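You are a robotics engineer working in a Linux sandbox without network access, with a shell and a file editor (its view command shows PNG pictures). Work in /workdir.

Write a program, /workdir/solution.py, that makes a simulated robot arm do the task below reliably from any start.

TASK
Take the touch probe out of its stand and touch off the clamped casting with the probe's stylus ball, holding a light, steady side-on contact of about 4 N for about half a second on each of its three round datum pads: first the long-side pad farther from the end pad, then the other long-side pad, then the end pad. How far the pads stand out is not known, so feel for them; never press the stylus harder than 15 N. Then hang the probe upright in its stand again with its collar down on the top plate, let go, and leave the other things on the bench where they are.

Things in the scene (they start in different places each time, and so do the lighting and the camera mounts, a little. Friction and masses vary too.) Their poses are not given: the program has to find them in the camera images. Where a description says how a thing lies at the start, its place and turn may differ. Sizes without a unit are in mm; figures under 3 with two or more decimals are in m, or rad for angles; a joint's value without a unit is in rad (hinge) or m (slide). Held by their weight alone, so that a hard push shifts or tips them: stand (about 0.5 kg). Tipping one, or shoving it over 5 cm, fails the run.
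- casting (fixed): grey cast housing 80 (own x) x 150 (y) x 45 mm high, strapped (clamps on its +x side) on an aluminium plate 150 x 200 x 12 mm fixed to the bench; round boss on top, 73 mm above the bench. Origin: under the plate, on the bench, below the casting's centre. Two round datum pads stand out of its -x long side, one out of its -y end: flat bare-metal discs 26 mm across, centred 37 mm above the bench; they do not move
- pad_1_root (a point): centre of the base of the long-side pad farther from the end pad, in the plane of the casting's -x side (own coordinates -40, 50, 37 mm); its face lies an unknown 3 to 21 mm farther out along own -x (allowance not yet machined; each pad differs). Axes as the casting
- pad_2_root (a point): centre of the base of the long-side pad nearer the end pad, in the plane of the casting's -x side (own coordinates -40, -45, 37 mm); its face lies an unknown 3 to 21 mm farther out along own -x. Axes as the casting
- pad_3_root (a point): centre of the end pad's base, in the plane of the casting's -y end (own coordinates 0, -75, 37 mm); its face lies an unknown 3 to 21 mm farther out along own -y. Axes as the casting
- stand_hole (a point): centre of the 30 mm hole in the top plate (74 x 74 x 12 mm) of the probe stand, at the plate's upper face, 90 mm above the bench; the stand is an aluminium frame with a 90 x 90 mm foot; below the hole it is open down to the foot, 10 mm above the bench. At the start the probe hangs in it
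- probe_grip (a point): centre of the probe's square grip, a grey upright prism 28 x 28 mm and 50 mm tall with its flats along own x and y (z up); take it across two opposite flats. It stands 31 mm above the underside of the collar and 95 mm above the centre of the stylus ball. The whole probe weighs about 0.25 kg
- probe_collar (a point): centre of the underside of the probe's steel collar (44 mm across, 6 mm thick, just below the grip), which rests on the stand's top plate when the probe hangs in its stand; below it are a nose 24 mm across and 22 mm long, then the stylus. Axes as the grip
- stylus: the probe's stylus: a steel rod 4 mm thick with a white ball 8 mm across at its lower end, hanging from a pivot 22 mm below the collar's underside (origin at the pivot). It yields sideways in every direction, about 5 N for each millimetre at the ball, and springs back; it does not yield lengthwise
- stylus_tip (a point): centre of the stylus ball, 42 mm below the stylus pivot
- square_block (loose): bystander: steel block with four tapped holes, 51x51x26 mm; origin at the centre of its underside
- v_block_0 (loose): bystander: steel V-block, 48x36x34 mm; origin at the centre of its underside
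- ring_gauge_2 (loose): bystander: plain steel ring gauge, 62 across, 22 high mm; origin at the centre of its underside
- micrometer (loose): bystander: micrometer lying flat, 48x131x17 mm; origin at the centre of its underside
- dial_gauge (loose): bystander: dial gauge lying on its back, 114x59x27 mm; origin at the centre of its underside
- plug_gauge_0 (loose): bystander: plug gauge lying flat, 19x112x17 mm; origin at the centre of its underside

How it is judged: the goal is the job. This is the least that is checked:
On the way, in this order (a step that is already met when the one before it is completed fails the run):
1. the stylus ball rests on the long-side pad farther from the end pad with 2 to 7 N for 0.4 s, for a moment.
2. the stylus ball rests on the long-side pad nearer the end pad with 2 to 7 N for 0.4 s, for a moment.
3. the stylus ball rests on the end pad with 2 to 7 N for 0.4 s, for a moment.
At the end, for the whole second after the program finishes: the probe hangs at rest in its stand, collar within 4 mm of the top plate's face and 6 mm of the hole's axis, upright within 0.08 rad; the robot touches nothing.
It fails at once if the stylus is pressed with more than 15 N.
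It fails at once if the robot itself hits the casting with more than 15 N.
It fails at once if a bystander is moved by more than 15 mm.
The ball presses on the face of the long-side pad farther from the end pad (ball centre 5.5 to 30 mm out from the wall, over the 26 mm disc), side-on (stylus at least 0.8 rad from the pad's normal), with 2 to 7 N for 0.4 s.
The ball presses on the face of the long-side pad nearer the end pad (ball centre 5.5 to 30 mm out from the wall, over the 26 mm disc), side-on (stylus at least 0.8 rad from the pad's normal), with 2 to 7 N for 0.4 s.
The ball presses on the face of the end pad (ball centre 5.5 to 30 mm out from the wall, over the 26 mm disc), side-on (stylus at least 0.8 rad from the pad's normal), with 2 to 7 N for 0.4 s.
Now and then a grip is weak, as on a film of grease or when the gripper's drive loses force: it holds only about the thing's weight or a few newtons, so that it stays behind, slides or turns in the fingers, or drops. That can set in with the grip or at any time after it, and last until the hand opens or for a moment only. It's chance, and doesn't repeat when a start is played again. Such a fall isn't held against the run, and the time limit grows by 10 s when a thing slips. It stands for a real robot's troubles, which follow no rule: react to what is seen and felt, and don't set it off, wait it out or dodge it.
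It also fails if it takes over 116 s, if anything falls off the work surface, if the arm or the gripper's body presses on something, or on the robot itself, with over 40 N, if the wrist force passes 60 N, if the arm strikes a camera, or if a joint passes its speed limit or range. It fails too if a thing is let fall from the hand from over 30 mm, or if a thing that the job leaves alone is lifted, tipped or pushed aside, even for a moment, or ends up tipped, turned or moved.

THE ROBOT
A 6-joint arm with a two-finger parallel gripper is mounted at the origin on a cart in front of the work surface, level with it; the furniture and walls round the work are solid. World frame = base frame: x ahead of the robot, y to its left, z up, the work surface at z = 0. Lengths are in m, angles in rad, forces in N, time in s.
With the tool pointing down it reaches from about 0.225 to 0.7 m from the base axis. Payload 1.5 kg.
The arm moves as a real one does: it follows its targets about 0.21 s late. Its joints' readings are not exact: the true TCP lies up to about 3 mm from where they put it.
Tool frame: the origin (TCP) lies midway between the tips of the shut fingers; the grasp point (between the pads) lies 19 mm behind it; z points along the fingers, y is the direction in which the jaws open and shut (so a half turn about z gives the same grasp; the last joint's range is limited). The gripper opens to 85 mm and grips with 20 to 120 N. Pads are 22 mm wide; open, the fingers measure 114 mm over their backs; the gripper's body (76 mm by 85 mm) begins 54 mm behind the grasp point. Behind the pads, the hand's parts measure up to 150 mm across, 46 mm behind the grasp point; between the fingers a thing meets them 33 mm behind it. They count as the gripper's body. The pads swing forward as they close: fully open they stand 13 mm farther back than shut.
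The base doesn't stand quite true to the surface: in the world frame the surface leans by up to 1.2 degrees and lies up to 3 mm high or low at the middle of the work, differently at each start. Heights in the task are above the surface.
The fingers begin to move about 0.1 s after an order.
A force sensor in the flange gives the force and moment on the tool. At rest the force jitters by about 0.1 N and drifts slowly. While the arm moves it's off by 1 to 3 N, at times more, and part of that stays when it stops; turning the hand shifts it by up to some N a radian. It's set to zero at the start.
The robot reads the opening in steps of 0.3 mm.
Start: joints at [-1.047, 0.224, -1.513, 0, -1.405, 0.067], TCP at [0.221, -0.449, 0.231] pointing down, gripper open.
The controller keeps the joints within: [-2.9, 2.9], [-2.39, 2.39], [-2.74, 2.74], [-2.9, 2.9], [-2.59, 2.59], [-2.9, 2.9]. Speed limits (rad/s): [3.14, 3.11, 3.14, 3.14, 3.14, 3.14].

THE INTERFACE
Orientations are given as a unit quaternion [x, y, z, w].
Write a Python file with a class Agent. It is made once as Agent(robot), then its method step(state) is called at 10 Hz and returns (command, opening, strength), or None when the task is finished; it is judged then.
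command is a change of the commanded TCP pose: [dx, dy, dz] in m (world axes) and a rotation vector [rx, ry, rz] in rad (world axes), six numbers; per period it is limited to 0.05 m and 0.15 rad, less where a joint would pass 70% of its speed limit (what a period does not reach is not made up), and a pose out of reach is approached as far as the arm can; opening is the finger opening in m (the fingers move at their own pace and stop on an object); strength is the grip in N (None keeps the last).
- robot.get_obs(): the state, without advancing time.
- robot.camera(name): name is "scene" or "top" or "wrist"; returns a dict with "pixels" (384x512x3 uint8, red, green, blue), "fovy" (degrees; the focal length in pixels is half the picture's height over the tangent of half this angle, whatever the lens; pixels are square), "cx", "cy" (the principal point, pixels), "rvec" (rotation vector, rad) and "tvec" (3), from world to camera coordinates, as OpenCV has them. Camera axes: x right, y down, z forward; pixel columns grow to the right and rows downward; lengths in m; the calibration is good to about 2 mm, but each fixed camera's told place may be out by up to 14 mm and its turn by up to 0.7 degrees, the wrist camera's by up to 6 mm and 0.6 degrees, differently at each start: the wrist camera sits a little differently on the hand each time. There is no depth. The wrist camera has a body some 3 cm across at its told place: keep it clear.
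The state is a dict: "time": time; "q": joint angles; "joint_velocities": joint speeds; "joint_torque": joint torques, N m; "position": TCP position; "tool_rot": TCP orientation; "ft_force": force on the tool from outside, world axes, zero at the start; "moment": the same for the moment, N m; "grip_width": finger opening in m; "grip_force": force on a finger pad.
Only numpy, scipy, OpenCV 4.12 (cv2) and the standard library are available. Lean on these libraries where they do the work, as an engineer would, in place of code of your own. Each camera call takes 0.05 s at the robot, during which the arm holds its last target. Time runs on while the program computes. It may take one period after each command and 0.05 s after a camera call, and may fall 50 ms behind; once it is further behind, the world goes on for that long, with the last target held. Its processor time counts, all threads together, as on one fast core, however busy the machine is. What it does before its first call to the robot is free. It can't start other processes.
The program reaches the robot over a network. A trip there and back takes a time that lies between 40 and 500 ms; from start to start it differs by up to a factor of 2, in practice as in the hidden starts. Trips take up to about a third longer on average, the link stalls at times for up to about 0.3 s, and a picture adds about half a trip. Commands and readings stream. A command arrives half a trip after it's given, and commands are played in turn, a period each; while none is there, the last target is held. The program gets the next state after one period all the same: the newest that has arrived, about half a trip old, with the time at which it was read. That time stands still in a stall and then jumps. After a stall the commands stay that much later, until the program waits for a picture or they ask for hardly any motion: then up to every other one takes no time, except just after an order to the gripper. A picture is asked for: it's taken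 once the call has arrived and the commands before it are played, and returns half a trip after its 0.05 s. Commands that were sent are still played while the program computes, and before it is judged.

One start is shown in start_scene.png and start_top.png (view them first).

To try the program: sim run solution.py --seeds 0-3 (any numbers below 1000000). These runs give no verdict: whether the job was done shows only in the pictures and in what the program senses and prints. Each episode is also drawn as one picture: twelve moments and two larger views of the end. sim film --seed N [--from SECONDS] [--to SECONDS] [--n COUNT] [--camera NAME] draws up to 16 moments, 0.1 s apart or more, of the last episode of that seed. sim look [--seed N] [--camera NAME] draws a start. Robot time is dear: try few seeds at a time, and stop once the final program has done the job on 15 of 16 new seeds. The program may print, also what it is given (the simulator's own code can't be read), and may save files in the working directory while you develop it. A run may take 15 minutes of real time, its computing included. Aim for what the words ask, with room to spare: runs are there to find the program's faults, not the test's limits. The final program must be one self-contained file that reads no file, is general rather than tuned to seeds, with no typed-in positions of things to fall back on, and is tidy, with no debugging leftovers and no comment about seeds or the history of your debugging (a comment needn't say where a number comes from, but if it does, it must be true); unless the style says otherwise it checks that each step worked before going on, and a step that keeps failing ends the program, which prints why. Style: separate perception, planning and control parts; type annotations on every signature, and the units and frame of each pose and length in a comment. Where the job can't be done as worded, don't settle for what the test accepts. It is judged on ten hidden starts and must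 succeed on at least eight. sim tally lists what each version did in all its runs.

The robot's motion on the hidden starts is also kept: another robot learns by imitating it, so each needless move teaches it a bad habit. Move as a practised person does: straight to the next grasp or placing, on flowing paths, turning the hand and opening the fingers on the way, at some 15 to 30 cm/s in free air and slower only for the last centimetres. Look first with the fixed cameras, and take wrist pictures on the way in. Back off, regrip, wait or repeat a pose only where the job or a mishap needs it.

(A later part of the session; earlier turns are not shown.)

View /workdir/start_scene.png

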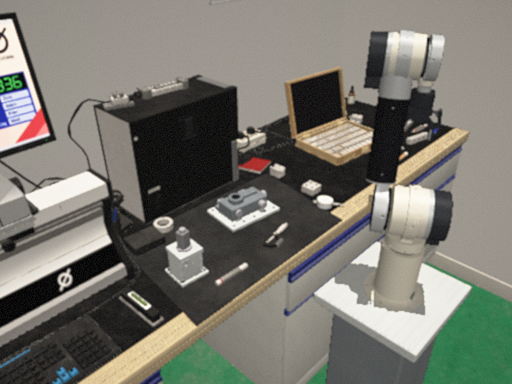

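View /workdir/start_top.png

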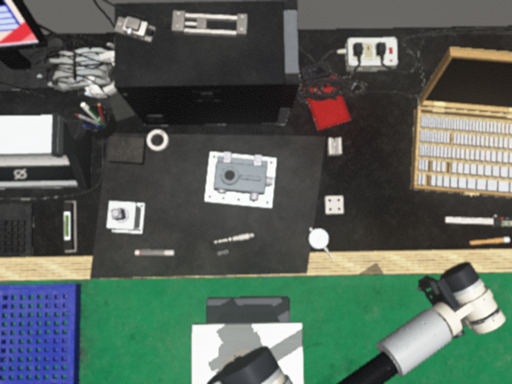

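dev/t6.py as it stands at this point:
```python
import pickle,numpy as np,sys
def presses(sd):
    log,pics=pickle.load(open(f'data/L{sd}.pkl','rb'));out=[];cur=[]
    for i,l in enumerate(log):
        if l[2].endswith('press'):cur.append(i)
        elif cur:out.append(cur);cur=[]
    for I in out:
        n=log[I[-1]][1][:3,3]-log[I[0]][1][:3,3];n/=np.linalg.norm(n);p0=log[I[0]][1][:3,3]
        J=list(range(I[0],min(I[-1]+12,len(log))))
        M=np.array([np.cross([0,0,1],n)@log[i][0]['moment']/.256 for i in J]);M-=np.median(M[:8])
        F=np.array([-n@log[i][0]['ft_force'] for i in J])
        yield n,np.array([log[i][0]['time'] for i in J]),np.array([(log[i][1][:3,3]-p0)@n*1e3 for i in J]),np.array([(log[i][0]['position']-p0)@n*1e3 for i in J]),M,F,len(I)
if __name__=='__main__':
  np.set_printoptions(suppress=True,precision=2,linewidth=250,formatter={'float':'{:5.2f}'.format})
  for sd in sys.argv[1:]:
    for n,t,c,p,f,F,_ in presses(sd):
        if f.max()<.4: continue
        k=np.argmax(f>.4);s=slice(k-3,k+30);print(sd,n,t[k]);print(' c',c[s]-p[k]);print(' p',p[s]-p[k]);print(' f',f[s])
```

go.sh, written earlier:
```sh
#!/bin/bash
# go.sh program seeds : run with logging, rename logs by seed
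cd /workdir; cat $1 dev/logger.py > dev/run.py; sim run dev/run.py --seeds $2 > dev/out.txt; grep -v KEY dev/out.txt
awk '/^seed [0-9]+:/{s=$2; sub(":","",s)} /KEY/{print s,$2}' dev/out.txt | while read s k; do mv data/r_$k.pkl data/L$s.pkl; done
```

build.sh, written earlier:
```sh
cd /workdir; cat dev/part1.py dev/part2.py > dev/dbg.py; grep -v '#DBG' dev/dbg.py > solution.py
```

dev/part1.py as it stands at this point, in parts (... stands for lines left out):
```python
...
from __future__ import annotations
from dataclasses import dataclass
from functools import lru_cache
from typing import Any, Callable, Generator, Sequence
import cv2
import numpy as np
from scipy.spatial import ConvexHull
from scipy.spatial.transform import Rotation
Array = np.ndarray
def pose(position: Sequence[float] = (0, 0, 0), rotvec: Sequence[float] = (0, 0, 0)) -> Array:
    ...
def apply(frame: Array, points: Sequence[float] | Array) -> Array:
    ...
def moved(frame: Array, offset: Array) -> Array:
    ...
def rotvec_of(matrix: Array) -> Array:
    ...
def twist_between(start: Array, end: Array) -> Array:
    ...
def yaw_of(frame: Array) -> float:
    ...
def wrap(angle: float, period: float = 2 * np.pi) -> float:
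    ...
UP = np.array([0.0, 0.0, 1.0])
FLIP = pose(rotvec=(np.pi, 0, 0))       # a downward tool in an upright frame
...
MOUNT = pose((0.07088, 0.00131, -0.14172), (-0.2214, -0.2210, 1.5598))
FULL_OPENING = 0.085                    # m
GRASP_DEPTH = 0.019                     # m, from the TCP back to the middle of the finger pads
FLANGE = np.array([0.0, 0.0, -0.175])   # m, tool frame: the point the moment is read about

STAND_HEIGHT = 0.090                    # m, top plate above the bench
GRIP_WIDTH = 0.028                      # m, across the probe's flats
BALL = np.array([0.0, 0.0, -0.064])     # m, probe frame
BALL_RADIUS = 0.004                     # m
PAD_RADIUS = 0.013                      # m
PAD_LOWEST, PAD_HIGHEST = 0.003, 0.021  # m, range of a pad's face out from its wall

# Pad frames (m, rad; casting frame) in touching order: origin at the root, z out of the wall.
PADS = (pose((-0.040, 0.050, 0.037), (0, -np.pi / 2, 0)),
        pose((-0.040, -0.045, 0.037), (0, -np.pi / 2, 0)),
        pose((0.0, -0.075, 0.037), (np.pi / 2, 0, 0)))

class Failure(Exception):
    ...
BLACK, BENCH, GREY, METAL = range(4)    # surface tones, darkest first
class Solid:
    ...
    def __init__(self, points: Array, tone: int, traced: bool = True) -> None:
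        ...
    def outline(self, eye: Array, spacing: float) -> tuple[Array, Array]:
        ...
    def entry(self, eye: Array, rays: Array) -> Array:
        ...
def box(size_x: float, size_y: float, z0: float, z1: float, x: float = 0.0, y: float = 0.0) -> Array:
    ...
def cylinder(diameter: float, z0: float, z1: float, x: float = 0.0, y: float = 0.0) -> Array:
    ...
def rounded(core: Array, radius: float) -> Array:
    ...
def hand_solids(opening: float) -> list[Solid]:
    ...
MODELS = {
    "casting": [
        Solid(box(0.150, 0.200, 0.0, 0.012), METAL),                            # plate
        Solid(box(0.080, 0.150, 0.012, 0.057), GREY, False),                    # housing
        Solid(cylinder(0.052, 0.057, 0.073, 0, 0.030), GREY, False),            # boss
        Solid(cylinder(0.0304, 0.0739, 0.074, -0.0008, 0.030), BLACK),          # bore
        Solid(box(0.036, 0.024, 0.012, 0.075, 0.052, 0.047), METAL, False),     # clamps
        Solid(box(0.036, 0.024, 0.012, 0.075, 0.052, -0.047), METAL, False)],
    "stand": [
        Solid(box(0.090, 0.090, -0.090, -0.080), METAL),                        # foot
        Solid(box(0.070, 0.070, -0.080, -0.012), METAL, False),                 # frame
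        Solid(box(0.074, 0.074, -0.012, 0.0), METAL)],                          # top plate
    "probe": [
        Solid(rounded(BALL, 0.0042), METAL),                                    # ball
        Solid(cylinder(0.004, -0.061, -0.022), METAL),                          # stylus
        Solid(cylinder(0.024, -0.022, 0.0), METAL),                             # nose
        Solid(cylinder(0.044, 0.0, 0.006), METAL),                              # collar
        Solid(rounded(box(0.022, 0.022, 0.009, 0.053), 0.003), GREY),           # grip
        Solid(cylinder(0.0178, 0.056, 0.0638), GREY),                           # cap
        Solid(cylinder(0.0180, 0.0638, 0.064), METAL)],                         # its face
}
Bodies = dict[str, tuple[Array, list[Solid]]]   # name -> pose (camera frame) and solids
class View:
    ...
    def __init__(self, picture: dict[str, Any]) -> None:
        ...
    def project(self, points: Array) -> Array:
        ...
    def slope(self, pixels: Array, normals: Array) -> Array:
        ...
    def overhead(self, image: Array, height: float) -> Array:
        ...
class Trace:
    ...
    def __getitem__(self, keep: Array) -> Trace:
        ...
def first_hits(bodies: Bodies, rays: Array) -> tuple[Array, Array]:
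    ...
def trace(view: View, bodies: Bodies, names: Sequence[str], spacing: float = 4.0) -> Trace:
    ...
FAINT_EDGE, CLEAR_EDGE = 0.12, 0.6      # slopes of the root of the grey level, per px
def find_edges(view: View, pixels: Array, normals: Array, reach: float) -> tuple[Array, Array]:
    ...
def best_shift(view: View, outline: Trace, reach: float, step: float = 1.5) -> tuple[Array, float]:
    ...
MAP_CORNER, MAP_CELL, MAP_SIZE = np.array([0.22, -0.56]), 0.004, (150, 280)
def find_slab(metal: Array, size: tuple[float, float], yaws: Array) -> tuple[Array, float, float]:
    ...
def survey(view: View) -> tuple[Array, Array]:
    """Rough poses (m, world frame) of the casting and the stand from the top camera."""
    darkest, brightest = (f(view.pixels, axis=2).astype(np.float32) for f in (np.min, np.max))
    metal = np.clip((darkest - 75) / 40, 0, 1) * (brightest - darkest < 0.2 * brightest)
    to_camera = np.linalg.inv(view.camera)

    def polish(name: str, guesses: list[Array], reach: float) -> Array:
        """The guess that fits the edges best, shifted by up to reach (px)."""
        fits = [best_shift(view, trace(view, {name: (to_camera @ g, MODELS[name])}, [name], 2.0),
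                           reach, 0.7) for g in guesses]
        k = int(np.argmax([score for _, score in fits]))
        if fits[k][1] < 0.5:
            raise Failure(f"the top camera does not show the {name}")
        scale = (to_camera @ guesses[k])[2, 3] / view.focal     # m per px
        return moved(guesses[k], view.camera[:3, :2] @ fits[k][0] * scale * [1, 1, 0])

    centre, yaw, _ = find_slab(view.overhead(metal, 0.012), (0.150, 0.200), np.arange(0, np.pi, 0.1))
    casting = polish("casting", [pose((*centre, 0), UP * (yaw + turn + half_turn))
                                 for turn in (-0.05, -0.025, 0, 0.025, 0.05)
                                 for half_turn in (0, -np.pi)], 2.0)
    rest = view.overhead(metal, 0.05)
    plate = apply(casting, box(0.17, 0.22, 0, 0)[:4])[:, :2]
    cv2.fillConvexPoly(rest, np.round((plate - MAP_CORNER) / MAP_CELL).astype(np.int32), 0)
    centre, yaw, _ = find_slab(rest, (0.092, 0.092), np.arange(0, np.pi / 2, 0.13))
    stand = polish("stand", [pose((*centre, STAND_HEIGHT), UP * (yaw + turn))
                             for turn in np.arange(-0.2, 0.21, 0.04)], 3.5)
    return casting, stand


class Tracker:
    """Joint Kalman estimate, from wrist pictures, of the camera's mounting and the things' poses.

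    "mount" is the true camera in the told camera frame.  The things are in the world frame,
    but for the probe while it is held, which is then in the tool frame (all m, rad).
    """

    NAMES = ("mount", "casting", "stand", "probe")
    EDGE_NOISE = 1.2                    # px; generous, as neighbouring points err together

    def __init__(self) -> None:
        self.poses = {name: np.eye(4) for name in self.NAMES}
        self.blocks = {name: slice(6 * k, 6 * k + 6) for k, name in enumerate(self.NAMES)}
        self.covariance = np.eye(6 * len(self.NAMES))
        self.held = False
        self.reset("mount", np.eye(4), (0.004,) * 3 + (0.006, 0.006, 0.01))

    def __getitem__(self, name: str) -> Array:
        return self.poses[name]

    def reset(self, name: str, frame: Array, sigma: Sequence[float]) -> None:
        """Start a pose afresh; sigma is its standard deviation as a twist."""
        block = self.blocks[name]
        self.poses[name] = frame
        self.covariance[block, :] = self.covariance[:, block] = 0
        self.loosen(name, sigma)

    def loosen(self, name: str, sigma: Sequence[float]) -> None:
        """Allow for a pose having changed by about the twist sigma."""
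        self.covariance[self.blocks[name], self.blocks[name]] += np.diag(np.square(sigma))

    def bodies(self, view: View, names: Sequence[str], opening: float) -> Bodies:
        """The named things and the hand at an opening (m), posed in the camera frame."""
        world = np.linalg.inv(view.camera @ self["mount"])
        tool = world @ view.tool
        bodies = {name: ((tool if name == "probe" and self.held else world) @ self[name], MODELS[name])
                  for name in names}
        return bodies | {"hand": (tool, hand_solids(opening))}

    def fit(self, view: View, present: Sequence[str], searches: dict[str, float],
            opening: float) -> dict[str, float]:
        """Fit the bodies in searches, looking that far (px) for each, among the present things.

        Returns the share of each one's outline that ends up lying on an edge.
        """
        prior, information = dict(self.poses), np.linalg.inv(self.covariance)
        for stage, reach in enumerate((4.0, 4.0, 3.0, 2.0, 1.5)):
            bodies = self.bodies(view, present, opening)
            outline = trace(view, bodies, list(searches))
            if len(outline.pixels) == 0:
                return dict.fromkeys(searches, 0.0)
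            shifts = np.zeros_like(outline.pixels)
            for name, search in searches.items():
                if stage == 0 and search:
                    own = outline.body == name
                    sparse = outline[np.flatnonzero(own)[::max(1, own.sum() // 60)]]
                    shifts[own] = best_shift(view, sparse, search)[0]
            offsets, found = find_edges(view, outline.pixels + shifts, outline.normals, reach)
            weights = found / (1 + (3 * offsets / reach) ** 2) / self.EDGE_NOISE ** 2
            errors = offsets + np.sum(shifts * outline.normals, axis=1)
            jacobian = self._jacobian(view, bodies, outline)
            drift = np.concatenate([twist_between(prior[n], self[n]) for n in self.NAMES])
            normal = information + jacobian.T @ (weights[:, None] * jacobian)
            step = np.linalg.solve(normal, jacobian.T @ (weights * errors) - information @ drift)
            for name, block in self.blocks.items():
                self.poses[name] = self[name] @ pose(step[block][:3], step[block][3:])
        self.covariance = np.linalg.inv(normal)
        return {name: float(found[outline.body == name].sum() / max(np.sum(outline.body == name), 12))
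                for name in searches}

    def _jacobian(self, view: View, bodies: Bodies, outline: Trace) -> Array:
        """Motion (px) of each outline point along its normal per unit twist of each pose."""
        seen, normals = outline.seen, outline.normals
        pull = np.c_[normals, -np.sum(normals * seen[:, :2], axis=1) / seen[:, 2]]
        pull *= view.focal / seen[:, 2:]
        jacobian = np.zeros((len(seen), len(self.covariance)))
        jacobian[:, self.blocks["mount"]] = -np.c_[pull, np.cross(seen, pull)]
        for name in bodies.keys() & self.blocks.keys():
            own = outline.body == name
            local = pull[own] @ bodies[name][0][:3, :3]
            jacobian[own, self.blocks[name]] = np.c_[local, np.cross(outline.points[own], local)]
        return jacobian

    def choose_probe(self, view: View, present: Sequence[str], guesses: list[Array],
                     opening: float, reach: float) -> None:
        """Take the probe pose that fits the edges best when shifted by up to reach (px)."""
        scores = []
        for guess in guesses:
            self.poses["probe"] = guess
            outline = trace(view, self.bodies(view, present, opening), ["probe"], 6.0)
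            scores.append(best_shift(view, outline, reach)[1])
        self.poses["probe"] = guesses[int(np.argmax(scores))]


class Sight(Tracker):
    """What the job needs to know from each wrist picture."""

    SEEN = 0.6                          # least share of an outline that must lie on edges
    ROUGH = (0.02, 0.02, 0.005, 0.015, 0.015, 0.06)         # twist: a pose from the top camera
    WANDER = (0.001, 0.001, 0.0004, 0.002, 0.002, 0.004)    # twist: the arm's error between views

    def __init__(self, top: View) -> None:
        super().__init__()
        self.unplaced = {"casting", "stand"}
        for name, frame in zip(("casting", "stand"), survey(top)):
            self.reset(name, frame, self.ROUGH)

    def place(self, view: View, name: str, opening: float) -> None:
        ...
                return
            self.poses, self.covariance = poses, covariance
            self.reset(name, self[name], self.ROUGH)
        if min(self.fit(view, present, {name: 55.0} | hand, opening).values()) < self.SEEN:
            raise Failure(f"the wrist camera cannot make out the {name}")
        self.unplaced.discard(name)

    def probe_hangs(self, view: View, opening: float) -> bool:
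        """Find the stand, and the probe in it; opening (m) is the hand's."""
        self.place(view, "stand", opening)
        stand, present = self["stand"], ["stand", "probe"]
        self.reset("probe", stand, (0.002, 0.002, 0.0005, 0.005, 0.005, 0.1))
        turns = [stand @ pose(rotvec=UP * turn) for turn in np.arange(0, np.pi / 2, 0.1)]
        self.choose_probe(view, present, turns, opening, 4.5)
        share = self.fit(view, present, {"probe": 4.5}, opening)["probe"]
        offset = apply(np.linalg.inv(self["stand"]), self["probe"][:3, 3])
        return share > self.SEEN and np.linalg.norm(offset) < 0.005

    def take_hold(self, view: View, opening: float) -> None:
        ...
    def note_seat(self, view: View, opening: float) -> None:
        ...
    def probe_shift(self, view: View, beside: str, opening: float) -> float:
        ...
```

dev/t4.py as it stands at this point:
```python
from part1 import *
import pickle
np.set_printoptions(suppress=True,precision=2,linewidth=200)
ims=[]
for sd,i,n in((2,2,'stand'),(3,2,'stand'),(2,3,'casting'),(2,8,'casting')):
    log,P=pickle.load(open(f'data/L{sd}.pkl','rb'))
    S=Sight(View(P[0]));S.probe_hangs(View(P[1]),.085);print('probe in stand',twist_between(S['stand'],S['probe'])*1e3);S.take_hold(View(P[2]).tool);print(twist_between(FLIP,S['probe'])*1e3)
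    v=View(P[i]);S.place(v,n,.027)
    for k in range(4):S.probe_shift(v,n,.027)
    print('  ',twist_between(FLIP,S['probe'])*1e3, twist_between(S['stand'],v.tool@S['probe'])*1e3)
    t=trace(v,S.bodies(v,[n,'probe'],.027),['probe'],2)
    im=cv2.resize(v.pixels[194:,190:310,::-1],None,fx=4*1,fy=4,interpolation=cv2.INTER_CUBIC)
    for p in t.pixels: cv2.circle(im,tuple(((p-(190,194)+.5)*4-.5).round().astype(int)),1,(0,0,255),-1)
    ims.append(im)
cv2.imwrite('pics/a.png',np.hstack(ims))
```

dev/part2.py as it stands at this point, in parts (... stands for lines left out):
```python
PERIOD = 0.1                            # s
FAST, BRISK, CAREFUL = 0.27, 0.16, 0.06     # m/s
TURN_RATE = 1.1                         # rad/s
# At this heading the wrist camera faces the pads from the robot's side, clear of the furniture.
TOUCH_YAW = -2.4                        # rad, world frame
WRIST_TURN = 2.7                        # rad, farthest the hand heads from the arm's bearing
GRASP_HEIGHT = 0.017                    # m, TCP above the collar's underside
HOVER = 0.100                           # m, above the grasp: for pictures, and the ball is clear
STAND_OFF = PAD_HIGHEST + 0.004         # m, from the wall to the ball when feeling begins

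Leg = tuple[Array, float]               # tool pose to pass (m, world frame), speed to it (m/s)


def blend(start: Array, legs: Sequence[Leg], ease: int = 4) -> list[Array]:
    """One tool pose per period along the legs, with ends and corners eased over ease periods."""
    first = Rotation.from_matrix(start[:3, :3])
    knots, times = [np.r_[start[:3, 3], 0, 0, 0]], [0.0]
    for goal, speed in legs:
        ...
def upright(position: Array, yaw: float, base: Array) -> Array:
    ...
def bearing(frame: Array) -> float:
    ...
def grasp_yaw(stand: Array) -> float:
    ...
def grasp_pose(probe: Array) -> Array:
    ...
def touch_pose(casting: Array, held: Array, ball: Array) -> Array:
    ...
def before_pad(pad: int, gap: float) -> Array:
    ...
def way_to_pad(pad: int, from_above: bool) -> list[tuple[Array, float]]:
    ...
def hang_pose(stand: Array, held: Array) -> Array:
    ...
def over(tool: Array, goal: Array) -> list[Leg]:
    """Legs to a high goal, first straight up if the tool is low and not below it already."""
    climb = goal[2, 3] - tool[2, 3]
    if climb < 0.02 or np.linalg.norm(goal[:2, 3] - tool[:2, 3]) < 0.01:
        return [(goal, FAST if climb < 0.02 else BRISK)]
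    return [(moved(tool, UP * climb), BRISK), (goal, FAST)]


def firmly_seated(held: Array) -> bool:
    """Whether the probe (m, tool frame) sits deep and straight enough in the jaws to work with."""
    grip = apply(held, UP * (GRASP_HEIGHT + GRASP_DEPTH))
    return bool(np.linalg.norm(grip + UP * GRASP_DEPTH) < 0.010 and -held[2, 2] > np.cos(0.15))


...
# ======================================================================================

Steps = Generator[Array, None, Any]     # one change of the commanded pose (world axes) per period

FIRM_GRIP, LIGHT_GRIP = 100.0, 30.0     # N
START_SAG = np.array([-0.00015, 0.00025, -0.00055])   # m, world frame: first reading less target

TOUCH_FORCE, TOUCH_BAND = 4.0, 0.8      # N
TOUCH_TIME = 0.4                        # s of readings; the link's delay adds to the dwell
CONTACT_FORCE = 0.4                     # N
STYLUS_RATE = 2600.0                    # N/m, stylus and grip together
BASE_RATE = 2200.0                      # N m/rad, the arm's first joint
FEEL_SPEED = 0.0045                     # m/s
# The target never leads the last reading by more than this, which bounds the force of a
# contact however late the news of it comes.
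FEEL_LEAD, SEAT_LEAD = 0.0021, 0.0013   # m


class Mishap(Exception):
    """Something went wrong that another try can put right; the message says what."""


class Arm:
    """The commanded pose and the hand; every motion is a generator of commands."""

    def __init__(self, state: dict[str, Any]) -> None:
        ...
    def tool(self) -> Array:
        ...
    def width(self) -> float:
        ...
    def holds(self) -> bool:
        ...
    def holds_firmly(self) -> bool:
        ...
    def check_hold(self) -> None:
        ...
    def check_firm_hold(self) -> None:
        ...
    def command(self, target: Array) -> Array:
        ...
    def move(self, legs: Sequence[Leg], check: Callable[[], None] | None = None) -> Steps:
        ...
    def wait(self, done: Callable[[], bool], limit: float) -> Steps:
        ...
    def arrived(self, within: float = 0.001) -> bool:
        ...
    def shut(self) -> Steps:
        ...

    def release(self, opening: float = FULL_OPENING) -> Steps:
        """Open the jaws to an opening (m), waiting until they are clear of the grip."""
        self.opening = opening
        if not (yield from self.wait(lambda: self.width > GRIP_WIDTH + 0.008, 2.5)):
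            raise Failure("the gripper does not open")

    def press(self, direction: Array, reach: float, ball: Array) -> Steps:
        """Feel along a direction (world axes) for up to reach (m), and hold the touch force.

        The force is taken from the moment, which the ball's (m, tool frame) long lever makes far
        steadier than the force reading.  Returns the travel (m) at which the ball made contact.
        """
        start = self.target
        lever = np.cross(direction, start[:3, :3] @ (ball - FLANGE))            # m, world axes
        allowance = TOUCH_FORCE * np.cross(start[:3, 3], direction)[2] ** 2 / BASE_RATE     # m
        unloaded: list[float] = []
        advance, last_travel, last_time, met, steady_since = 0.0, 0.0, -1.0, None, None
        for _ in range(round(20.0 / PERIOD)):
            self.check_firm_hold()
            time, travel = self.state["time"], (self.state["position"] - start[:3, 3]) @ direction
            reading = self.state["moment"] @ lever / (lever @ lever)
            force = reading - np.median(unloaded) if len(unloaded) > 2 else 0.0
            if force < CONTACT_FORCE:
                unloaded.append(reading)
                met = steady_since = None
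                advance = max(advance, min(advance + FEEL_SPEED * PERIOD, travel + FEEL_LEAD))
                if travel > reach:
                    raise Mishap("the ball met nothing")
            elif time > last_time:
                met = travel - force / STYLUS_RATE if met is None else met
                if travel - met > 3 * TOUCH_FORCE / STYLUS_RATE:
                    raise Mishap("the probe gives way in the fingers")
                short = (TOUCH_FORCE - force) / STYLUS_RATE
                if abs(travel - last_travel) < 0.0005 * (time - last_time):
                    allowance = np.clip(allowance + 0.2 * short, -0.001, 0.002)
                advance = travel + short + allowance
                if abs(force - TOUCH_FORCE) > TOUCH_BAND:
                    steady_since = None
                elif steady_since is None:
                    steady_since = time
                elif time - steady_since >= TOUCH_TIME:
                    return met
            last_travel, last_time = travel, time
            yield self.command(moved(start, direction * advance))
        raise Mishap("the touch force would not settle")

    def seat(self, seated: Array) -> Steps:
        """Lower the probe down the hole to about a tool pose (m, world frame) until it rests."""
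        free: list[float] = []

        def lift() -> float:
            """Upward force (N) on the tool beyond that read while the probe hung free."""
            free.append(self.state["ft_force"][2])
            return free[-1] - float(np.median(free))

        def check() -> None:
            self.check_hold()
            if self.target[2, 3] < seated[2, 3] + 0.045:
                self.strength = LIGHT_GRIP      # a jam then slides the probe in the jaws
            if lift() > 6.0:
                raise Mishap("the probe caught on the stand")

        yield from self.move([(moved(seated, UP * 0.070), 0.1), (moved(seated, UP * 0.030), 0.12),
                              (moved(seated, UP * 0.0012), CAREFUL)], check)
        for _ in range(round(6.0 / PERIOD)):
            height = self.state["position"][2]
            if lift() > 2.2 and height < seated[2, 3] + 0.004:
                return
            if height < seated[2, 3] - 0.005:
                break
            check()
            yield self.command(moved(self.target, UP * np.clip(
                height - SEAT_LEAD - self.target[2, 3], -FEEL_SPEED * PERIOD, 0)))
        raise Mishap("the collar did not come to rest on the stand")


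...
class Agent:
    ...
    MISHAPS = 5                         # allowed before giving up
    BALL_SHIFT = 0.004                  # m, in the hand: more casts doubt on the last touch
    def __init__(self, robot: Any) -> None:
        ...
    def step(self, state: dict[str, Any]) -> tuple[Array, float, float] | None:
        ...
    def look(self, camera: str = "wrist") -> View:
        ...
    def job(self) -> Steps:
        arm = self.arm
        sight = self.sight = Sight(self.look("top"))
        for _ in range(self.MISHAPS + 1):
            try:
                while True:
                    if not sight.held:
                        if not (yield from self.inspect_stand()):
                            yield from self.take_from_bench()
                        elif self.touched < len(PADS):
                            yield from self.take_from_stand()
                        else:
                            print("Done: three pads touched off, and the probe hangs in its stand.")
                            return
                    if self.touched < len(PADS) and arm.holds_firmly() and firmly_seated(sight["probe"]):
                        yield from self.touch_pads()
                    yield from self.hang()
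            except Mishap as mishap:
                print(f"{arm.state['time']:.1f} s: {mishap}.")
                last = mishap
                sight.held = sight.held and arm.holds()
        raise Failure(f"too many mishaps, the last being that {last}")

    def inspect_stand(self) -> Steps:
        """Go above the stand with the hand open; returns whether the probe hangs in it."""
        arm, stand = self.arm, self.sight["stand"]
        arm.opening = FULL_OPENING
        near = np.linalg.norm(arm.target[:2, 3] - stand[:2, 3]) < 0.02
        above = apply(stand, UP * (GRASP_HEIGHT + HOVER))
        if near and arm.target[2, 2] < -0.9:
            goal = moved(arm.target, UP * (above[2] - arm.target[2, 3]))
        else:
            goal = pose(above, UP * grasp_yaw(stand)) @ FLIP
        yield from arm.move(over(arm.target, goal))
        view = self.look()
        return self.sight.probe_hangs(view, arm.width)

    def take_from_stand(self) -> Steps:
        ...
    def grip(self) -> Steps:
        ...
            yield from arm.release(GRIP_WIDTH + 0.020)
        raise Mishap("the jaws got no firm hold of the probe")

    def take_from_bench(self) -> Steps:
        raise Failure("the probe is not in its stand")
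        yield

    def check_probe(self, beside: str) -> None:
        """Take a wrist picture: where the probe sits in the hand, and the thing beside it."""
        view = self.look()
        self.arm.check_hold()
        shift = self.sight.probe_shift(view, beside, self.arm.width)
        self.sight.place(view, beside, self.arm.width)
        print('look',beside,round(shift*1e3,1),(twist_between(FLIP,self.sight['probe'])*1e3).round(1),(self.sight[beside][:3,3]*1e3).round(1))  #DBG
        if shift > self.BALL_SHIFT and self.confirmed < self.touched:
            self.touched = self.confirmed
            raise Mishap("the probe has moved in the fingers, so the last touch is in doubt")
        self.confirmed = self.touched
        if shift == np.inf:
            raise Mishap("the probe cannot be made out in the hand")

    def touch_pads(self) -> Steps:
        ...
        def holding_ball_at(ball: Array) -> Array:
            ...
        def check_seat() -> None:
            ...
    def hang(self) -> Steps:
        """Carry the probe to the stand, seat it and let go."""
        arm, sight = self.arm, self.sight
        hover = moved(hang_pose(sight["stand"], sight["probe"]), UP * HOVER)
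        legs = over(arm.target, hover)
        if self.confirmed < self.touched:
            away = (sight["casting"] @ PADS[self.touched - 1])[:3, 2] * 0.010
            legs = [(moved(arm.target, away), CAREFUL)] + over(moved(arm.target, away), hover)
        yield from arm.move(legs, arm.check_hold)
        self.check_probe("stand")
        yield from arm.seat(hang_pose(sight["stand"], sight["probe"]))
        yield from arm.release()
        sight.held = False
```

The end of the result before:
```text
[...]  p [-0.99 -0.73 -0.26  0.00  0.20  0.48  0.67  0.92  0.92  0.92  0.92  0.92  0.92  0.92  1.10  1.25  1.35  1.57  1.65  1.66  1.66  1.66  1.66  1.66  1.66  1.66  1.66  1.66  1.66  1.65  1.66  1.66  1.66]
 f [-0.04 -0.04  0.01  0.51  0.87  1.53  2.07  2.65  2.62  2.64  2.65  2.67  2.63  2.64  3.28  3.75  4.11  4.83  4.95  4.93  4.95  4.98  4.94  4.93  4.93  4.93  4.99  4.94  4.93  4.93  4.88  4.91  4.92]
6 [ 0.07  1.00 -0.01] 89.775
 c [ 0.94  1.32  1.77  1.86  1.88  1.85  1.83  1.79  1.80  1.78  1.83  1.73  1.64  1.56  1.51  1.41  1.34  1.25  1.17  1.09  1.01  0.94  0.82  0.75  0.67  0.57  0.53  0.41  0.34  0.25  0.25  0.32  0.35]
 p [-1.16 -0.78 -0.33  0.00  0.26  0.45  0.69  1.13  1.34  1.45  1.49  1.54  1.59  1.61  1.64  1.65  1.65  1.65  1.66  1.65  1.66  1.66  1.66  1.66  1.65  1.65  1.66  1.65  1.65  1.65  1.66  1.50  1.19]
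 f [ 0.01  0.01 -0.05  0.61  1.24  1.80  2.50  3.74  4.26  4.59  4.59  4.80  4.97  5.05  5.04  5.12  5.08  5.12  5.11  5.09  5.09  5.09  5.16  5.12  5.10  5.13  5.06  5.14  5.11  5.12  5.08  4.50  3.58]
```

```bash
cd /workdir; python3 - <<'E'
s=open('dev/part1.py').read()
s=s.replace('''        self.unplaced = {"casting", "stand"}
''','''        self.unplaced = {"casting", "stand"}
        self.pad_votes = np.zeros((len(PADS), len(self.HEIGHTS)))
''').replace('''    def __init__(self, top: View)''','''    HEIGHTS = np.arange(PAD_LOWEST - 0.001, PAD_HIGHEST + 0.0011, 0.0005)   # m, out from the wall

    def __init__(self, top: View)''').replace("error between views\n\n    HEIGHTS","error between views\n    HEIGHTS")
s=s.replace('''    def probe_hangs(''','''    def study_pads(self, view: View, opening: float) -> None:
        """Add up, for each height a pad's face may have, how well its rim shows in the picture."""
        bodies = self.bodies(view, ["casting", "probe"], opening)
        angles = np.arange(32) * np.pi / 16
        rim = PAD_RADIUS * np.c_[np.cos(angles), np.sin(angles), np.zeros(32)]
        for votes, pad in zip(self.pad_votes, PADS):
            seen = apply(bodies["casting"][0] @ pad, rim + self.HEIGHTS[:, None, None] * UP)
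            pixels = view.project(seen)
            along = np.roll(pixels, 1, axis=1) - np.roll(pixels, -1, axis=1)
            normals = along[..., ::-1] * [1, -1] / np.linalg.norm(along, axis=2, keepdims=True)
            pixels, normals = pixels.reshape(-1, 1, 2), normals.reshape(-1, 2)
            edge = np.maximum(view.slope(pixels, normals), view.slope(pixels, -normals))[:, 0]
            outward = view.project(seen + 0.001 * (bodies["casting"][0] @ pad)[:3, 2]).reshape(-1, 2)
            telling = np.abs(np.sum((outward - pixels[:, 0]) * normals, axis=1)) > 0.4
            upper = np.tile(apply(pad, rim)[:, 2] > pad[2, 3] - 0.002, len(self.HEIGHTS))
            shows = telling & upper & (first_hits(bodies, seen.reshape(-1, 3))[0] > 0.99)
            votes += (np.clip(edge / 0.3, 0, 1) * shows).reshape(len(votes), -1).sum(1)

    def pad_hint(self, pad: int) -> float:
        """Farthest height (m) from its wall at which a pad's face seems at all likely to be."""
        votes = self.pad_votes[pad] - np.median(self.pad_votes[pad])
        return float(self.HEIGHTS[votes >= 0.7 * votes.max()].max())

    def probe_hangs(''')
open('dev/part1.py','w').write(s)
E
cat > dev/t7.py <<'E'
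from part1 import *
import pickle,time,sys
np.set_printoptions(suppress=True,precision=0,linewidth=250)
for sd,idx in((4,(3,4,-1)),(5,(5,6,7,-1)),(6,(6,7,12,13)),(7,(3,4,9,10)),(2,(3,4,6,8))):
    log,P=pickle.load(open(f'data/L{sd}.pkl','rb'))
    S=Sight(View(P[0]));S.probe_hangs(View(P[1]),.085);S.take_hold(View(P[2]),.027)
    for i in idx:
        v=View(P[i])
        try:S.probe_shift(v,'casting',.027);S.place(v,'casting',.027)
        except Failure: print('x');continue
        t=time.process_time();S.study_pads(v,.027);print(sd,i,(apply(np.linalg.inv(S['casting']),v.tool[:3,3])*1e3),[round(S.pad_hint(k)*1e3,1) for k in range(3)],time.process_time()-t)
    print(S.pad_votes)
E
python3 dev/t7.py
```

```text
4 3 [-84. 113. 226.] [9.5, 15.0, 20.0] 0.006367382000000088
4 4 [-69.  50. 129.] [10.0, 15.0, 20.0] 0.006630582999999968
4 -1 [-69. -33. 122.] [10.0, 15.0, 22.0] 0.006150381999999954
[[16. 16. 11.  5.  4.  3.  3.  4.  4.  6.  5.  5.  6.  8. 12. 15. 14. 13. 12.  9.  9.  6.  3.  5.  6.  9. 11. 11. 10. 10.  9.  8.  6.  5.  4.  4.  5.  5.  5.  5.  4.]
 [37. 37. 32. 16. 13. 12. 12. 12. 12. 11. 10.  9.  8.  6.  5.  6.  5.  6.  7.  7.  7. 12. 22. 32. 36. 37. 33. 28. 18.  9. 10. 13. 17. 18. 19. 20. 21. 22. 21. 17. 14.]
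 [ 3.  1.  3.  4.  1.  1.  2.  1.  2.  3.  3.  4.  5.  4.  5.  5.  3.  3.  2.  3.  3.  3.  3.  4.  4.  3.  3.  3.  3.  3.  6. 10. 14. 20. 19. 14. 10. 14. 17. 18. 17.]]
5 5 [-89. 108. 228.] [11.5, 9.5, 11.0] 0.006188351999999897
5 6 [-69.  50. 127.] [2.5, 5.5, 10.5] 0.006672813
5 7 [-68. -32. 118.] [2.5, 4.5, 5.0] 0.006192651999999965
5 -1 [ -10. -107.  117.] [2.5, 4.5, 5.0] 0.006442641999999887
[[20. 20. 13.  5.  4.  4.  5.  9. 13. 15. 14. 13. 12. 10.  9.  7.  6.  9. 14. 15. 14. 13. 12. 12. 12. 11.  9.  6.  4.  3.  2.  1.  0.  1.  0.  0.  0.  0.  0.  0.  0.]
 [55. 52. 34. 46. 45. 45. 44. 37. 23. 18. 20. 23. 28. 29. 29. 29. 33. 31. 27. 23. 19. 18. 17. 15. 12.  7.  5.  3.  3.  3.  3.  2.  1.  1.  0.  0.  0.  1.  1.  2.  3.]
 [ 1.  5. 12. 20. 24. 34. 32. 25. 13.  3.  2.  4.  6.  7.  8. 10. 13. 15. 14. 12. 11.  8.  7.  7.  8.  7.  7.  5.  4.  3.  2.  3.  2.  1.  2.  3.  2.  2.  4. 12. 18.]]
6 6 [-76.  99. 220.] [9.0, 21.5, 11.5] 0.006324873000000064
6 7 [-68.  50. 126.] [9.0, 21.0, 11.5] 0.005500499999999908
6 12 [-69. -32. 119.] [9.0, 20.5, 11.0] 0.005853611999999897
6 13 [ -12. -108.  119.] [9.0, 20.5, 11.0] 0.0060332519999999334
[[20. 19. 15.  8.  6.  5.  4.  5.  6.  4.  6. 10. 15. 15. 17. 15. 11. 10.  7.  7.  9. 11. 12. 13. 11. 10.  7.  7.  8.  7.  5.  4.  3.  3.  2.  1.  2.  3.  5.  7.  7.]
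 [43. 40. 31. 22. 17. 13. 12. 12. 11. 10.  7.  9. 10. 11. 13. 12. 12. 10.  8.  8. 10. 11. 12. 14. 14. 15. 11.  9.  9.  9.  8.  8. 11. 20. 35. 51. 55. 47. 33. 28. 23.]
 [ 2.  3.  5.  3.  2.  3.  2.  3.  3.  4.  7.  6.  8. 20. 26. 33. 39. 36. 30. 20. 13. 11.  8.  8.  7.  7.  6.  5.  4.  2.  2.  3.  2.  1.  2.  2.  2.  2.  2. 12. 18.]]
7 3 [-66.   1. 226.] [22.0, 10.5, 22.0] 0.006061282000000112
7 4 [-70.  50. 129.] [22.0, 11.0, 21.5] 0.006607513000000065
7 9 [-69. -32. 120.] [22.0, 11.5, 22.0] 0.00607284099999994
7 10 [ -12. -108.  120.] [22.0, 11.5, 22.0] 0.005487961000000041
[[ 4.  3.  2.  2.  1.  1.  1.  1.  2.  2.  2.  1.  2.  2.  1.  1.  1.  1.  1.  0.  0.  0.  0.  1.  2.  2.  3.  3.  4.  4.  4.  4.  4.  5.  6.  7.  8.  9. 10. 12. 10.]
 [40. 39. 29. 16. 16. 16. 15. 13. 12. 11. 12. 11. 10. 12. 22. 35. 41. 51. 49. 43. 35. 24. 17. 14. 20. 22. 22. 23. 24. 28. 27. 24. 21. 17. 12. 10. 11. 10.  9.  9.  6.]
 [13.  6.  3.  2.  7. 18. 21. 32. 35. 32. 21.  7.  2.  0.  0.  1.  2.  2.  3.  3.  3.  4.  3.  3.  3.  3.  2.  2.  1.  1.  1.  1.  4. 10. 13. 15. 17. 17. 20. 28. 29.]]
2 3 [-55.  32. 219.] [19.5, 17.5, 21.0] 0.0064074020000002285
2 4 [-71.  48. 119.] [15.5, 14.0, 4.5] 0.007658104999999971
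2 6 [-72. -46. 119.] [15.5, 14.0, 4.5] 0.005749650999999911
2 8 [  -5. -109.  119.] [15.5, 14.0, 4.5] 0.006095562000000054
[[20. 15.  8.  6.  6.  6.  5.  4.  4.  3.  3.  3.  4.  4.  4.  4.  4.  4.  4.  4.  4.  3.  3.  3.  5. 11. 13. 16. 15. 13. 12. 11. 15. 14. 14. 14. 12. 10. 11.  8.  6.]
 [28. 13.  8.  7.  6.  6.  7.  6.  6.  7.  6.  7.  7.  7.  7.  8.  9.  9.  8.  8. 17. 28. 35. 41. 39. 32. 17. 16. 20. 21. 22. 21. 19. 18. 16. 13. 11. 11. 13. 12. 13.]
 [13. 21. 28. 34. 35. 32. 19. 14. 11. 10.  7.  3.  3.  4.  4.  4.  4.  5.  6.  6.  7.  6.  9. 11. 12. 14. 16. 14. 16. 17. 16. 17. 15. 16. 15. 15. 15. 15. 14. 12. 13.]]
```

```bash
cd /workdir; python3 - <<'E'
s=open('dev/part1.py').read()
a=s.index("    def study_pads");b=s.index("    def probe_hangs")
s=s[:a]+s[b:]
s=s.replace("        self.pad_votes = np.zeros((len(PADS), len(self.HEIGHTS)))\n","")
s='\n'.join(l for l in s.split('\n') if not l.startswith("    HEIGHTS ="))
s=s.replace("PAD_RADIUS = 0.013                      # m\n","").replace("PAD_LOWEST, PAD_HIGHEST = 0.003, 0.021  # m, range of a pad's face out from its wall","PAD_HIGHEST = 0.021                     # m, farthest a pad's face lies out from its wall")
open('dev/part1.py','w').write(s)
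s=open('dev/part2.py').read()
a=s.index("TOUCH_FORCE, TOUCH_BAND");b=s.index("class Mishap")
s=s[:a]+'''TOUCH_FORCE, CONTACT_FORCE = 4.0, 0.4   # N
TOUCH_TIME = 0.35                       # s of readings; the link's delay adds to the dwell
STYLUS_RATE = 3100.0                    # N/m, stylus and grip together
ARM_GIVE = 0.00035                      # m, by which the arm falls short under the touch force
FEEL_SPEED = 0.005                      # m/s, at most
# While feeling, the target leads the last reading by no more than it takes to make the force
# wanted, so a contact cannot grow harder than that however late the news of it comes.
FEEL_LEAD, SEAT_LEAD = TOUCH_FORCE / STYLUS_RATE + ARM_GIVE, 0.0013     # m


'''+s[b:]
a=s.index("    def press(");b=s.index("    def seat(")
s=s[:a]+'''    def press(self, direction: Array, reach: float, ball: Array) -> Steps:
        """Feel along a direction (world axes) for up to reach (m), and hold the touch force.

        The force is taken from the moment, which the long lever to the ball (m, tool frame) makes
        far steadier than the force reading.  The joints stick and then jump when they reverse,
        so the target only advances unless the force is much too high.
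        Returns the travel (m) at which the ball made contact.
        """
        start = self.target
        lever = np.cross(direction, start[:3, :3] @ (ball - FLANGE))            # m, world axes
        unloaded: list[float] = []
        contact: list[tuple[float, float, float]] = []      # time, force, travel at no force
        advance, trimmed = 0.0, 0.0
        for _ in range(round(25.0 / PERIOD)):
            self.check_firm_hold()
            time, travel = self.state["time"], (self.state["position"] - start[:3, 3]) @ direction
            reading = self.state["moment"] @ lever / (lever @ lever)
            force = reading - np.median(unloaded) if len(unloaded) > 2 else 0.0
            if force < CONTACT_FORCE:
                unloaded.append(reading)
                contact.clear()
                advance = max(advance, min(advance + FEEL_SPEED * PERIOD, travel + FEEL_LEAD))
                if travel > reach:
                    raise Mishap("the ball met nothing")
            elif not contact or time > contact[-1][0]:
                contact.append((time, force, travel - force / STYLUS_RATE))
                began, _, surface = contact[0]
                if contact[-1][2] - surface > 0.002:
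                    raise Mishap("the probe gives way in the fingers")
                if time - began > 8.0:
                    break
                band = 1.0 if time - began < 3.0 else 1.6   # N
                recent = [f for t, f, _ in contact if t >= time - TOUCH_TIME - PERIOD]
                if time - began > TOUCH_TIME and len(recent) > 3 and np.all(
                        np.abs(np.array(recent) - TOUCH_FORCE) < band):
                    return surface
                if len(contact) == 1:
                    advance, trimmed = max(advance, surface + FEEL_LEAD), time
                elif time - trimmed > 0.8 and not -band < force - TOUCH_FORCE < 1.6:
                    advance, trimmed = advance + 0.8 * (TOUCH_FORCE - force) / STYLUS_RATE, time
            yield self.command(moved(start, direction * advance))
        raise Mishap("the touch force would not settle")

'''+s[b:]
s=s.replace('''        yield from self.move([(moved(seated, UP * 0.070), 0.1), (moved(seated, UP * 0.030), 0.12),
                              (moved(seated, UP * 0.0012), CAREFUL)], check)
''','''        clearance = self.target[2, 3] - seated[2, 3]
        way = [(moved(seated, UP * height), speed) for height, speed in SEATING if height < clearance]
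        yield from self.move(way, check)
''').replace('''
Leg = tuple''','''# Heights (m) above the seat and speeds (m/s) to them: ball into the hole, nose to it, collar near.
SEATING = ((0.070, 0.1), (0.030, 0.12), (0.0012, CAREFUL))

Leg = tuple''')
s=s.replace('''        for _ in range(self.MISHAPS + 1):
            try:
                while True:
''','''        for _ in range(self.MISHAPS + 1):
            try:
                if sight.held:
                    self.check_probe(self.nearest_thing())
                while True:
''').replace('''    def inspect_stand''','''    def nearest_thing(self) -> str:
        """The casting or the stand, whichever is nearer the hand."""
        return min(("casting", "stand"), key=lambda name: np.linalg.norm(
            self.sight[name][:2, 3] - self.arm.target[:2, 3]))

    def inspect_stand''')
s=s.replace('''                if sight.held:
                    self.check_probe(self.nearest_thing())
''','''                if sight.held:
                    self.check_probe(self.nearest_thing(), place=False)
''').replace("def check_probe(self, beside: str) -> None:","def check_probe(self, beside: str, place: bool = True) -> None:").replace("        self.sight.place(view, beside, self.arm.width)\n","        if place:\n            self.sight.place(view, beside, self.arm.width)\n")
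s=s.replace('''        legs = over(arm.target, hover)
        if self.confirmed < self.touched:
            away = (sight["casting"] @ PADS[self.touched - 1])[:3, 2] * 0.010
            legs = [(moved(arm.target, away), CAREFUL)] + over(moved(arm.target, away), hover)
        yield from arm.move(legs, arm.check_hold)
        self.check_probe("stand")
        yield from arm.seat(hang_pose(sight["stand"], sight["probe"]))
''','''        probe = arm.target @ sight["probe"]
        if in_hole(probe, sight["stand"]):
            seated = moved(arm.target, sight["stand"][:3, 3] - probe[:3, 3])
        else:
            legs = over(arm.target, hover)
            if self.confirmed < self.touched:
                away = moved(arm.target, (sight["casting"] @ PADS[self.touched - 1])[:3, 2] * 0.010)
                legs = [(away, CAREFUL)] + over(away, hover)
            yield from arm.move(legs, arm.check_hold)
            self.check_probe("stand")
            seated = hang_pose(sight["stand"], sight["probe"])
        yield from arm.seat(seated)
''').replace('''def firmly_seated''','''def in_hole(probe: Array, stand: Array) -> bool:
    """Whether the probe's stylus is down the stand's hole, and in line with it (world poses)."""
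    collar, ball = apply(np.linalg.inv(stand) @ probe, [np.zeros(3), BALL])
    return bool(ball[2] < 0 and max(np.hypot(*collar[:2]), np.hypot(*ball[:2])) < 0.004)


def firmly_seated''')
open('dev/part2.py','w').write(s)
E
sh dev/build.sh; dev/go.sh dev/dbg.py 8-11; python3 dev/t6.py 8 9 10 11 | cut -c1-150
```

```text
seed 8: ran (36.48 s, 0.29 s of it while the program computed)
  peaks (forces smoothed over 0.04 s; joint_speed as a share of its limit): {'wrist_N': 10.22, 'joint_speed': 0.25}
  printed:
    look casting 0.4 [ -0.7   0.  -20.2  -0.5 -13.6   0.7] [630.4 -41.7  -5. ]
    look casting 0.3 [ -0.7  -0.  -20.4  -1.2 -15.5   0.9] [629.7 -40.2  -5.4]
    Pad 1 touched off, about 13 mm out from its wall.
    look casting 0.2 [ -0.7  -0.  -20.6  -1.4 -17.9   0.9] [629.4 -40.7  -5.3]
    Pad 2 touched off, about 23 mm out from its wall.
    look casting 0.2 [ -0.7  -0.1 -20.5  -0.8 -16.9   0.8] [627.1 -40.1  -5. ]
    Pad 3 touched off, about 17 mm out from its wall.
    look stand 0.1 [ -0.7  -0.  -20.7  -0.  -17.7   1.2] [517.5 276.4  86.3]
    Done: three pads touched off, and the probe hangs in its stand.
seed 9: ran (42.13 s, 0.57 s of it while the program computed)
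  peaks (forces smoothed over 0.04 s; joint_speed as a share of its limit): {'wrist_N': 28.83, 'joint_speed': 0.25}
  printed:
    look casting 0.7 [ -1.8   0.2 -21.3   3.7 -11.1  -0.8] [617.8 -46.6  -6.2]
    look casting 0.4 [ -2.    0.2 -21.7   4.3 -10.8  -0.9] [618.9 -44.1  -6.4]
    Pad 1 touched off, about 17 mm out from its wall.
    look casting 0.1 [ -2.1   0.2 -21.9   5.  -11.7  -1.6] [615.8 -44.7  -6.5]
    Pad 2 touched off, about 15 mm out from its wall.
    look casting 0.3 [ -2.2   0.2 -22.2   6.5 -13.5  -1.6] [614.  -42.3  -6.1]
    Pad 3 touched off, about 14 mm out from its wall.
    look stand 0.1 [ -2.1   0.3 -22.2   6.3 -16.8  -1.7] [499.4 271.3  85. ]
    Done: three pads touched off, and the probe hangs in its stand.
seed 10: ran (33.15 s, 0.26 s of it while the program computed)
  peaks (forces smoothed over 0.04 s; joint_speed as a share of its limit): {'wrist_N': 11.22, 'joint_speed': 0.26}
  printed:
    look casting 0.3 [ -0.9   0.  -18.6   0.6  -8.    0.1] [579.7 -43.5  -4.8]
    look casting 0.2 [ -0.9   0.  -18.7   0.3  -9.6  -0.1] [578.2 -42.5  -3.8]
    Pad 1 touched off, about 15 mm out from its wall.
    look casting 0.3 [ -0.9  -0.  -19.    0.5 -11.7  -0.4] [576.8 -42.2  -3.8]
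    Pad 2 touched off, about 22 mm out from its wall.
    look casting 0.2 [ -1.   -0.  -19.1   0.9 -11.9  -0.6] [575.8 -41.6  -3.5]
    Pad 3 touched off, about 21 mm out from its wall.
    look stand 0.1 [ -1.1  -0.  -19.2   1.  -11.5  -0.6] [509.5 224.   90.3]
    Done: three pads touched off, and the probe hangs in its stand.
seed 11: ran (47.1 s, 0.22 s of it while the program computed)
  peaks (forces smoothed over 0.04 s; joint_speed as a share of its limit): {'wrist_N': 12.25, 'joint_speed': 0.26}
  printed:
    look casting 0.4 [ -0.2  -0.  -21.1  -1.9 -11.9   1.8] [545.9  52.7  -5.1]
    look casting 0.2 [ -0.3  -0.1 -21.1  -3.1 -10.5   2.3] [546.   54.9  -6.9]
    Pad 1 touched off, about 7 mm out from its wall.
    look casting 0.2 [ -0.2  -0.1 -21.2  -3.  -12.4   2.3] [545.4  53.2  -6.9]
    Pad 2 touched off, about 10 mm out from its wall.
    look casting 0.3 [ -0.3  -0.1 -21.2  -2.5 -10.4   2.8] [543.9  54.1  -6.5]
    Pad 3 touched off, about 8 mm out from its wall.
    look stand 0.2 [ -0.3  -0.1 -21.4  -1.7 -12.4   3.1] [451.1 323.5  81.7]
    Done: three pads touched off, and the probe hangs in its stand.
seed 8 drawn, picture: /workdir/pics/film_20_8.png
seed 9 drawn, picture: /workdir/pics/film_20_9.png
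seed 10 drawn, picture: /workdir/pics/film_20_10.png
seed 11 drawn, picture: /workdir/pics/film_20_11.png
4 run
8 [ 1.00  0.02 -0.01] 15.5083
 c [ 1.09  1.39  1.53  1.53  1.53  1.53  1.53  1.53  1.53  1.53  1.53  1.53  1.53  0.03 -2.96 -7.44 -11.83 -14.55 -15.61 -15.01 -14.33 -13.66 -13.16 -
 p [-0.55 -0.25 -0.11  0.00  0.23  0.47  0.64  0.84  0.98  1.03  1.06  1.08  1.10  1.11  1.13  1.14  1.15  1.15  1.15  0.63 -2.79 -7.68 -11.09 -13.57]
 f [ 0.04  0.10  0.37  0.57  1.10  1.70  2.10  2.64  3.02  3.18  3.25  3.34  3.34  3.41  3.42  3.48  3.47  3.46  3.50  1.36  0.02  0.13  0.11  0.11]
8 [ 1.00  0.01 -0.01] 19.1417
 c [ 1.09  1.46  1.55  1.55  1.55  1.55  1.55  1.55  1.55  1.55  1.55  1.55  1.55  1.55  1.55  0.15 -1.63 -2.93 -3.75 -2.70  0.37  6.69 16.27 29.10 44
 p [-0.41 -0.19 -0.09  0.00  0.27  0.52  0.77  0.91  0.98  1.02  1.05  1.06  1.09  1.11  1.13  1.13  1.15  1.15  1.15  1.16  1.17  1.15  0.51 -0.66 -2
 f [-0.01  0.07  0.24  0.44  1.01  1.62  2.26  2.67  2.84  2.98  3.04  3.11  3.18  3.23  3.27  3.32  3.36  3.41  3.41  3.40  3.39  3.13  1.61 -0.01  0
8 [-0.01  1.00 -0.01] 25.5833
 c [ 0.85  1.14  1.33  1.41  1.41  1.41  1.41  1.41  1.41  1.41  1.41  1.41  1.41  1.41  1.41 -0.05 -2.55 -5.09 -7.65 -8.79 -8.90 -9.01 -5.72  3.95 20
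 p [-0.79 -0.50 -0.31  0.00  0.08  0.24  0.46  0.62  0.73  0.73  0.88  0.94  0.96  0.99  1.00  1.03  1.04  1.05  1.05  1.06  1.05  1.03 -0.10 -1.93 -5
 f [-0.03 -0.06  0.02  0.72  0.74  1.15  1.72  2.11  2.45  2.45  2.87  3.05  3.06  3.15  3.26  3.31  3.34  3.38  3.32  3.37  3.38  3.12  0.10 -0.01  0
9 [ 0.99  0.17 -0.02] 15.2917
 c [ 1.04  1.21  1.38  1.48  1.48  1.48  1.48  1.48  1.48  1.48  1.48  1.48  1.48  1.48  1.48  0.10 -2.65 -6.09 -9.39 -11.15 -11.39 -10.76 -10.14 -9.5
 p [-0.60 -0.43 -0.26  0.00  0.18  0.26  0.58  0.74  0.90  0.98  1.05  1.06  1.08  1.10  1.11  1.13  1.13  1.13  1.14  1.14  1.14  0.98 -0.12 -4.93 -7
 f [ 0.06  0.03  0.06  0.58  0.94  1.15  1.86  2.26  2.62  2.89  3.02  3.06  3.16  3.17  3.22  3.24  3.28  3.27  3.30  3.32  3.33  2.40  0.01  0.05  0
9 [ 0.99  0.16 -0.02] 22.85
 c [ 1.01  1.26  1.45  1.45  1.45  1.45  1.45  1.45  1.45  1.45  1.45  1.45  1.45  0.02 -2.85 -6.48 -9.62 -10.84 -10.14 -7.33 -1.19  8.28 21.07 36.34]
 p [-0.63 -0.38 -0.19  0.00  0.23  0.36  0.50  0.80  0.92  1.01  1.05  1.08  1.09  1.11  1.11  1.10  1.10  1.10  1.10  0.94 -1.34 -4.16 -7.70 -10.12]
 f [ 0.07  0.01  0.33  0.69  1.18  1.47  1.91  2.57  2.89  3.12  3.23  3.28  3.35  3.38  3.36  3.38  3.40  3.36  3.37  2.25 -0.09  0.02 -0.17  0.41]
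9 [-0.16  0.99 -0.01] 30.9
 c [ 0.86  1.09  1.39  1.44  1.44  1.44  1.44  1.44  1.44  1.44  1.44  1.44  1.44 -0.01 -2.52 -5.07 -7.67 -8.85 -9.01 -9.18 -5.91  3.87 20.16 42.96]
 p [-0.78 -0.55 -0.25  0.00  0.21  0.37  0.61  0.86  0.99  1.13  1.19  1.24  1.19  1.22  1.22  1.23  1.23  1.23  1.23  1.23  0.73 -2.33 -4.68 -6.93]
 f [-0.03  0.01  0.02  0.62  1.07  1.46  1.94  2.58  2.90  3.24  3.40  3.37  3.22  3.32  3.32  3.33  3.32  3.36  3.36  3.32  1.56  0.01  0.05  0.05]
10 [ 0.98 -0.18 -0.02] 13.5833
 c [ 0.92  1.13  1.47  1.50  1.50  1.50  1.50  1.50  1.50  1.50  1.50  1.50  1.50  0.09 -2.72 -6.48 -10.08 -12.11 -12.57 -11.94 -11.30 -10.67 -10.19 -
 p [-0.72 -0.51 -0.17  0.00  0.22  0.37  0.64  0.80  0.89  0.99  1.02  1.05  1.06  1.07  1.09  1.11  1.10  1.11  1.10 -0.68 -4.74 -8.44 -10.72 -11.74]
 f [-0.01 -0.01  0.08  0.42  0.92  1.28  2.04  2.50  2.74  3.04  3.09  3.14  3.20  3.25  3.24  3.31  3.31  3.33  3.32 -0.15  0.05  0.03  0.09  0.05]
10 [ 0.98 -0.18 -0.02] 17.4417
 c [ 0.77  1.27  1.45  1.45  1.45  1.45  1.45  1.45  1.45  1.45  1.45  0.03 -2.04 -3.63 -4.73 -3.92 -1.04  5.16 14.66 27.46 42.63 54.00]
 p [-0.53 -0.28 -0.19  0.00  0.24  0.68  0.85  0.96  1.06  1.12  1.16  1.19  1.21  1.23  1.24  1.26  1.26  0.83 -1.00 -3.09 -3.31 -3.45]
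 f [-0.04  0.03  0.18  0.67  1.34  2.40  2.77  3.06  3.28  3.44  3.58  3.60  3.75  3.79  3.84  3.85  3.89  1.91 -0.06  0.07  0.02  0.38]
10 [ 0.18  0.98 -0.00] 22.6333
 c [ 0.94  1.21  1.41  1.41  1.41  1.41  1.41  1.41  1.41  1.41  1.41  1.41 -0.05 -2.55 -5.07 -7.59 -8.67 -8.71 -8.76 -6.86  1.28 15.67 36.29]
 p [-0.70 -0.43 -0.23  0.00  0.18  0.43  0.65  0.76  0.92  1.01  1.05  1.10  1.12  1.15  1.18  1.19  1.19  1.20  0.95 -1.01 -4.02 -6.45 -7.58]
 f [-0.07 -0.06  0.19  0.78  1.24  1.95  2.45  2.77  3.20  3.47  3.53  3.66  3.73  3.80  3.90  3.91  3.92  3.81  2.90 -0.00  0.06  0.11  0.15]
11 [ 0.99  0.13 -0.00] 17.725
 c [ 0.96  1.24  1.49  1.49  1.49  1.49  1.49  1.49  1.49  1.49  1.49  1.49  1.75  1.75  1.75  1.75  0.27 -2.70 -7.16 -13.10 -17.42 -20.09 -21.11 -20.
 p [-0.68 -0.40 -0.15  0.00  0.20  0.41  0.56  0.80  0.92  0.97  1.02  1.04  1.05  1.08  1.09  1.10  1.12  1.25  1.36  1.47  1.48  1.48  0.75 -2.48 -8
 f [-0.07 -0.06  0.17  0.49  0.96  1.42  1.80  2.43  2.72  2.82  2.94  3.02  3.02  3.12  3.17  3.21  3.30  3.62  4.01  4.30  4.30  4.30  1.57 -0.17  0
11 [ 0.99  0.13 -0.00] 26.45
 c [ 0.83  1.24  1.44  1.48  1.48  1.48  1.48  1.48  1.48  1.48  1.48  1.48  1.75  1.75  1.75  1.75  1.75  1.75  0.31 -2.56 -6.88 -12.06 -15.32 -16.65
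 p [-0.81 -0.40 -0.20  0.00  0.14  0.32  0.54  0.73  0.85  0.95  0.98  1.01  1.03  1.05  1.06  1.07  1.10  1.15  1.31  1.44  1.46  1.48  1.49  1.50  1
 f [-0.01  0.02  0.10  0.48  0.78  1.25  1.73  2.22  2.49  2.82  2.92  2.99  3.01  3.09  3.08  3.14  3.21  3.42  3.92  4.29  4.26  4.30  4.26  4.27  3
11 [-0.13  0.99 -0.01] 36.575
 c [ 0.84  1.08  1.42  1.42  1.42  1.42  1.42  1.42  1.42  1.42  1.42  1.42 -0.01 -2.52 -5.08 -7.68 -8.90 -9.09 -9.27 -5.55  4.59 21.13 44.09]
 p [-0.80 -0.56 -0.22  0.00  0.20  0.42  0.59  0.76  0.91  0.99  1.04  1.06  1.11  1.14  1.16  1.16  1.16  1.16  1.14  0.08 -2.32 -4.53 -8.01]
 f [-0.01  0.00  0.19  0.72  1.23  1.96  2.20  2.72  3.14  3.36  3.52  3.61  3.77  3.84  3.85  3.89  3.81  3.84  3.64  0.23 -0.08  0.06  0.05]
```

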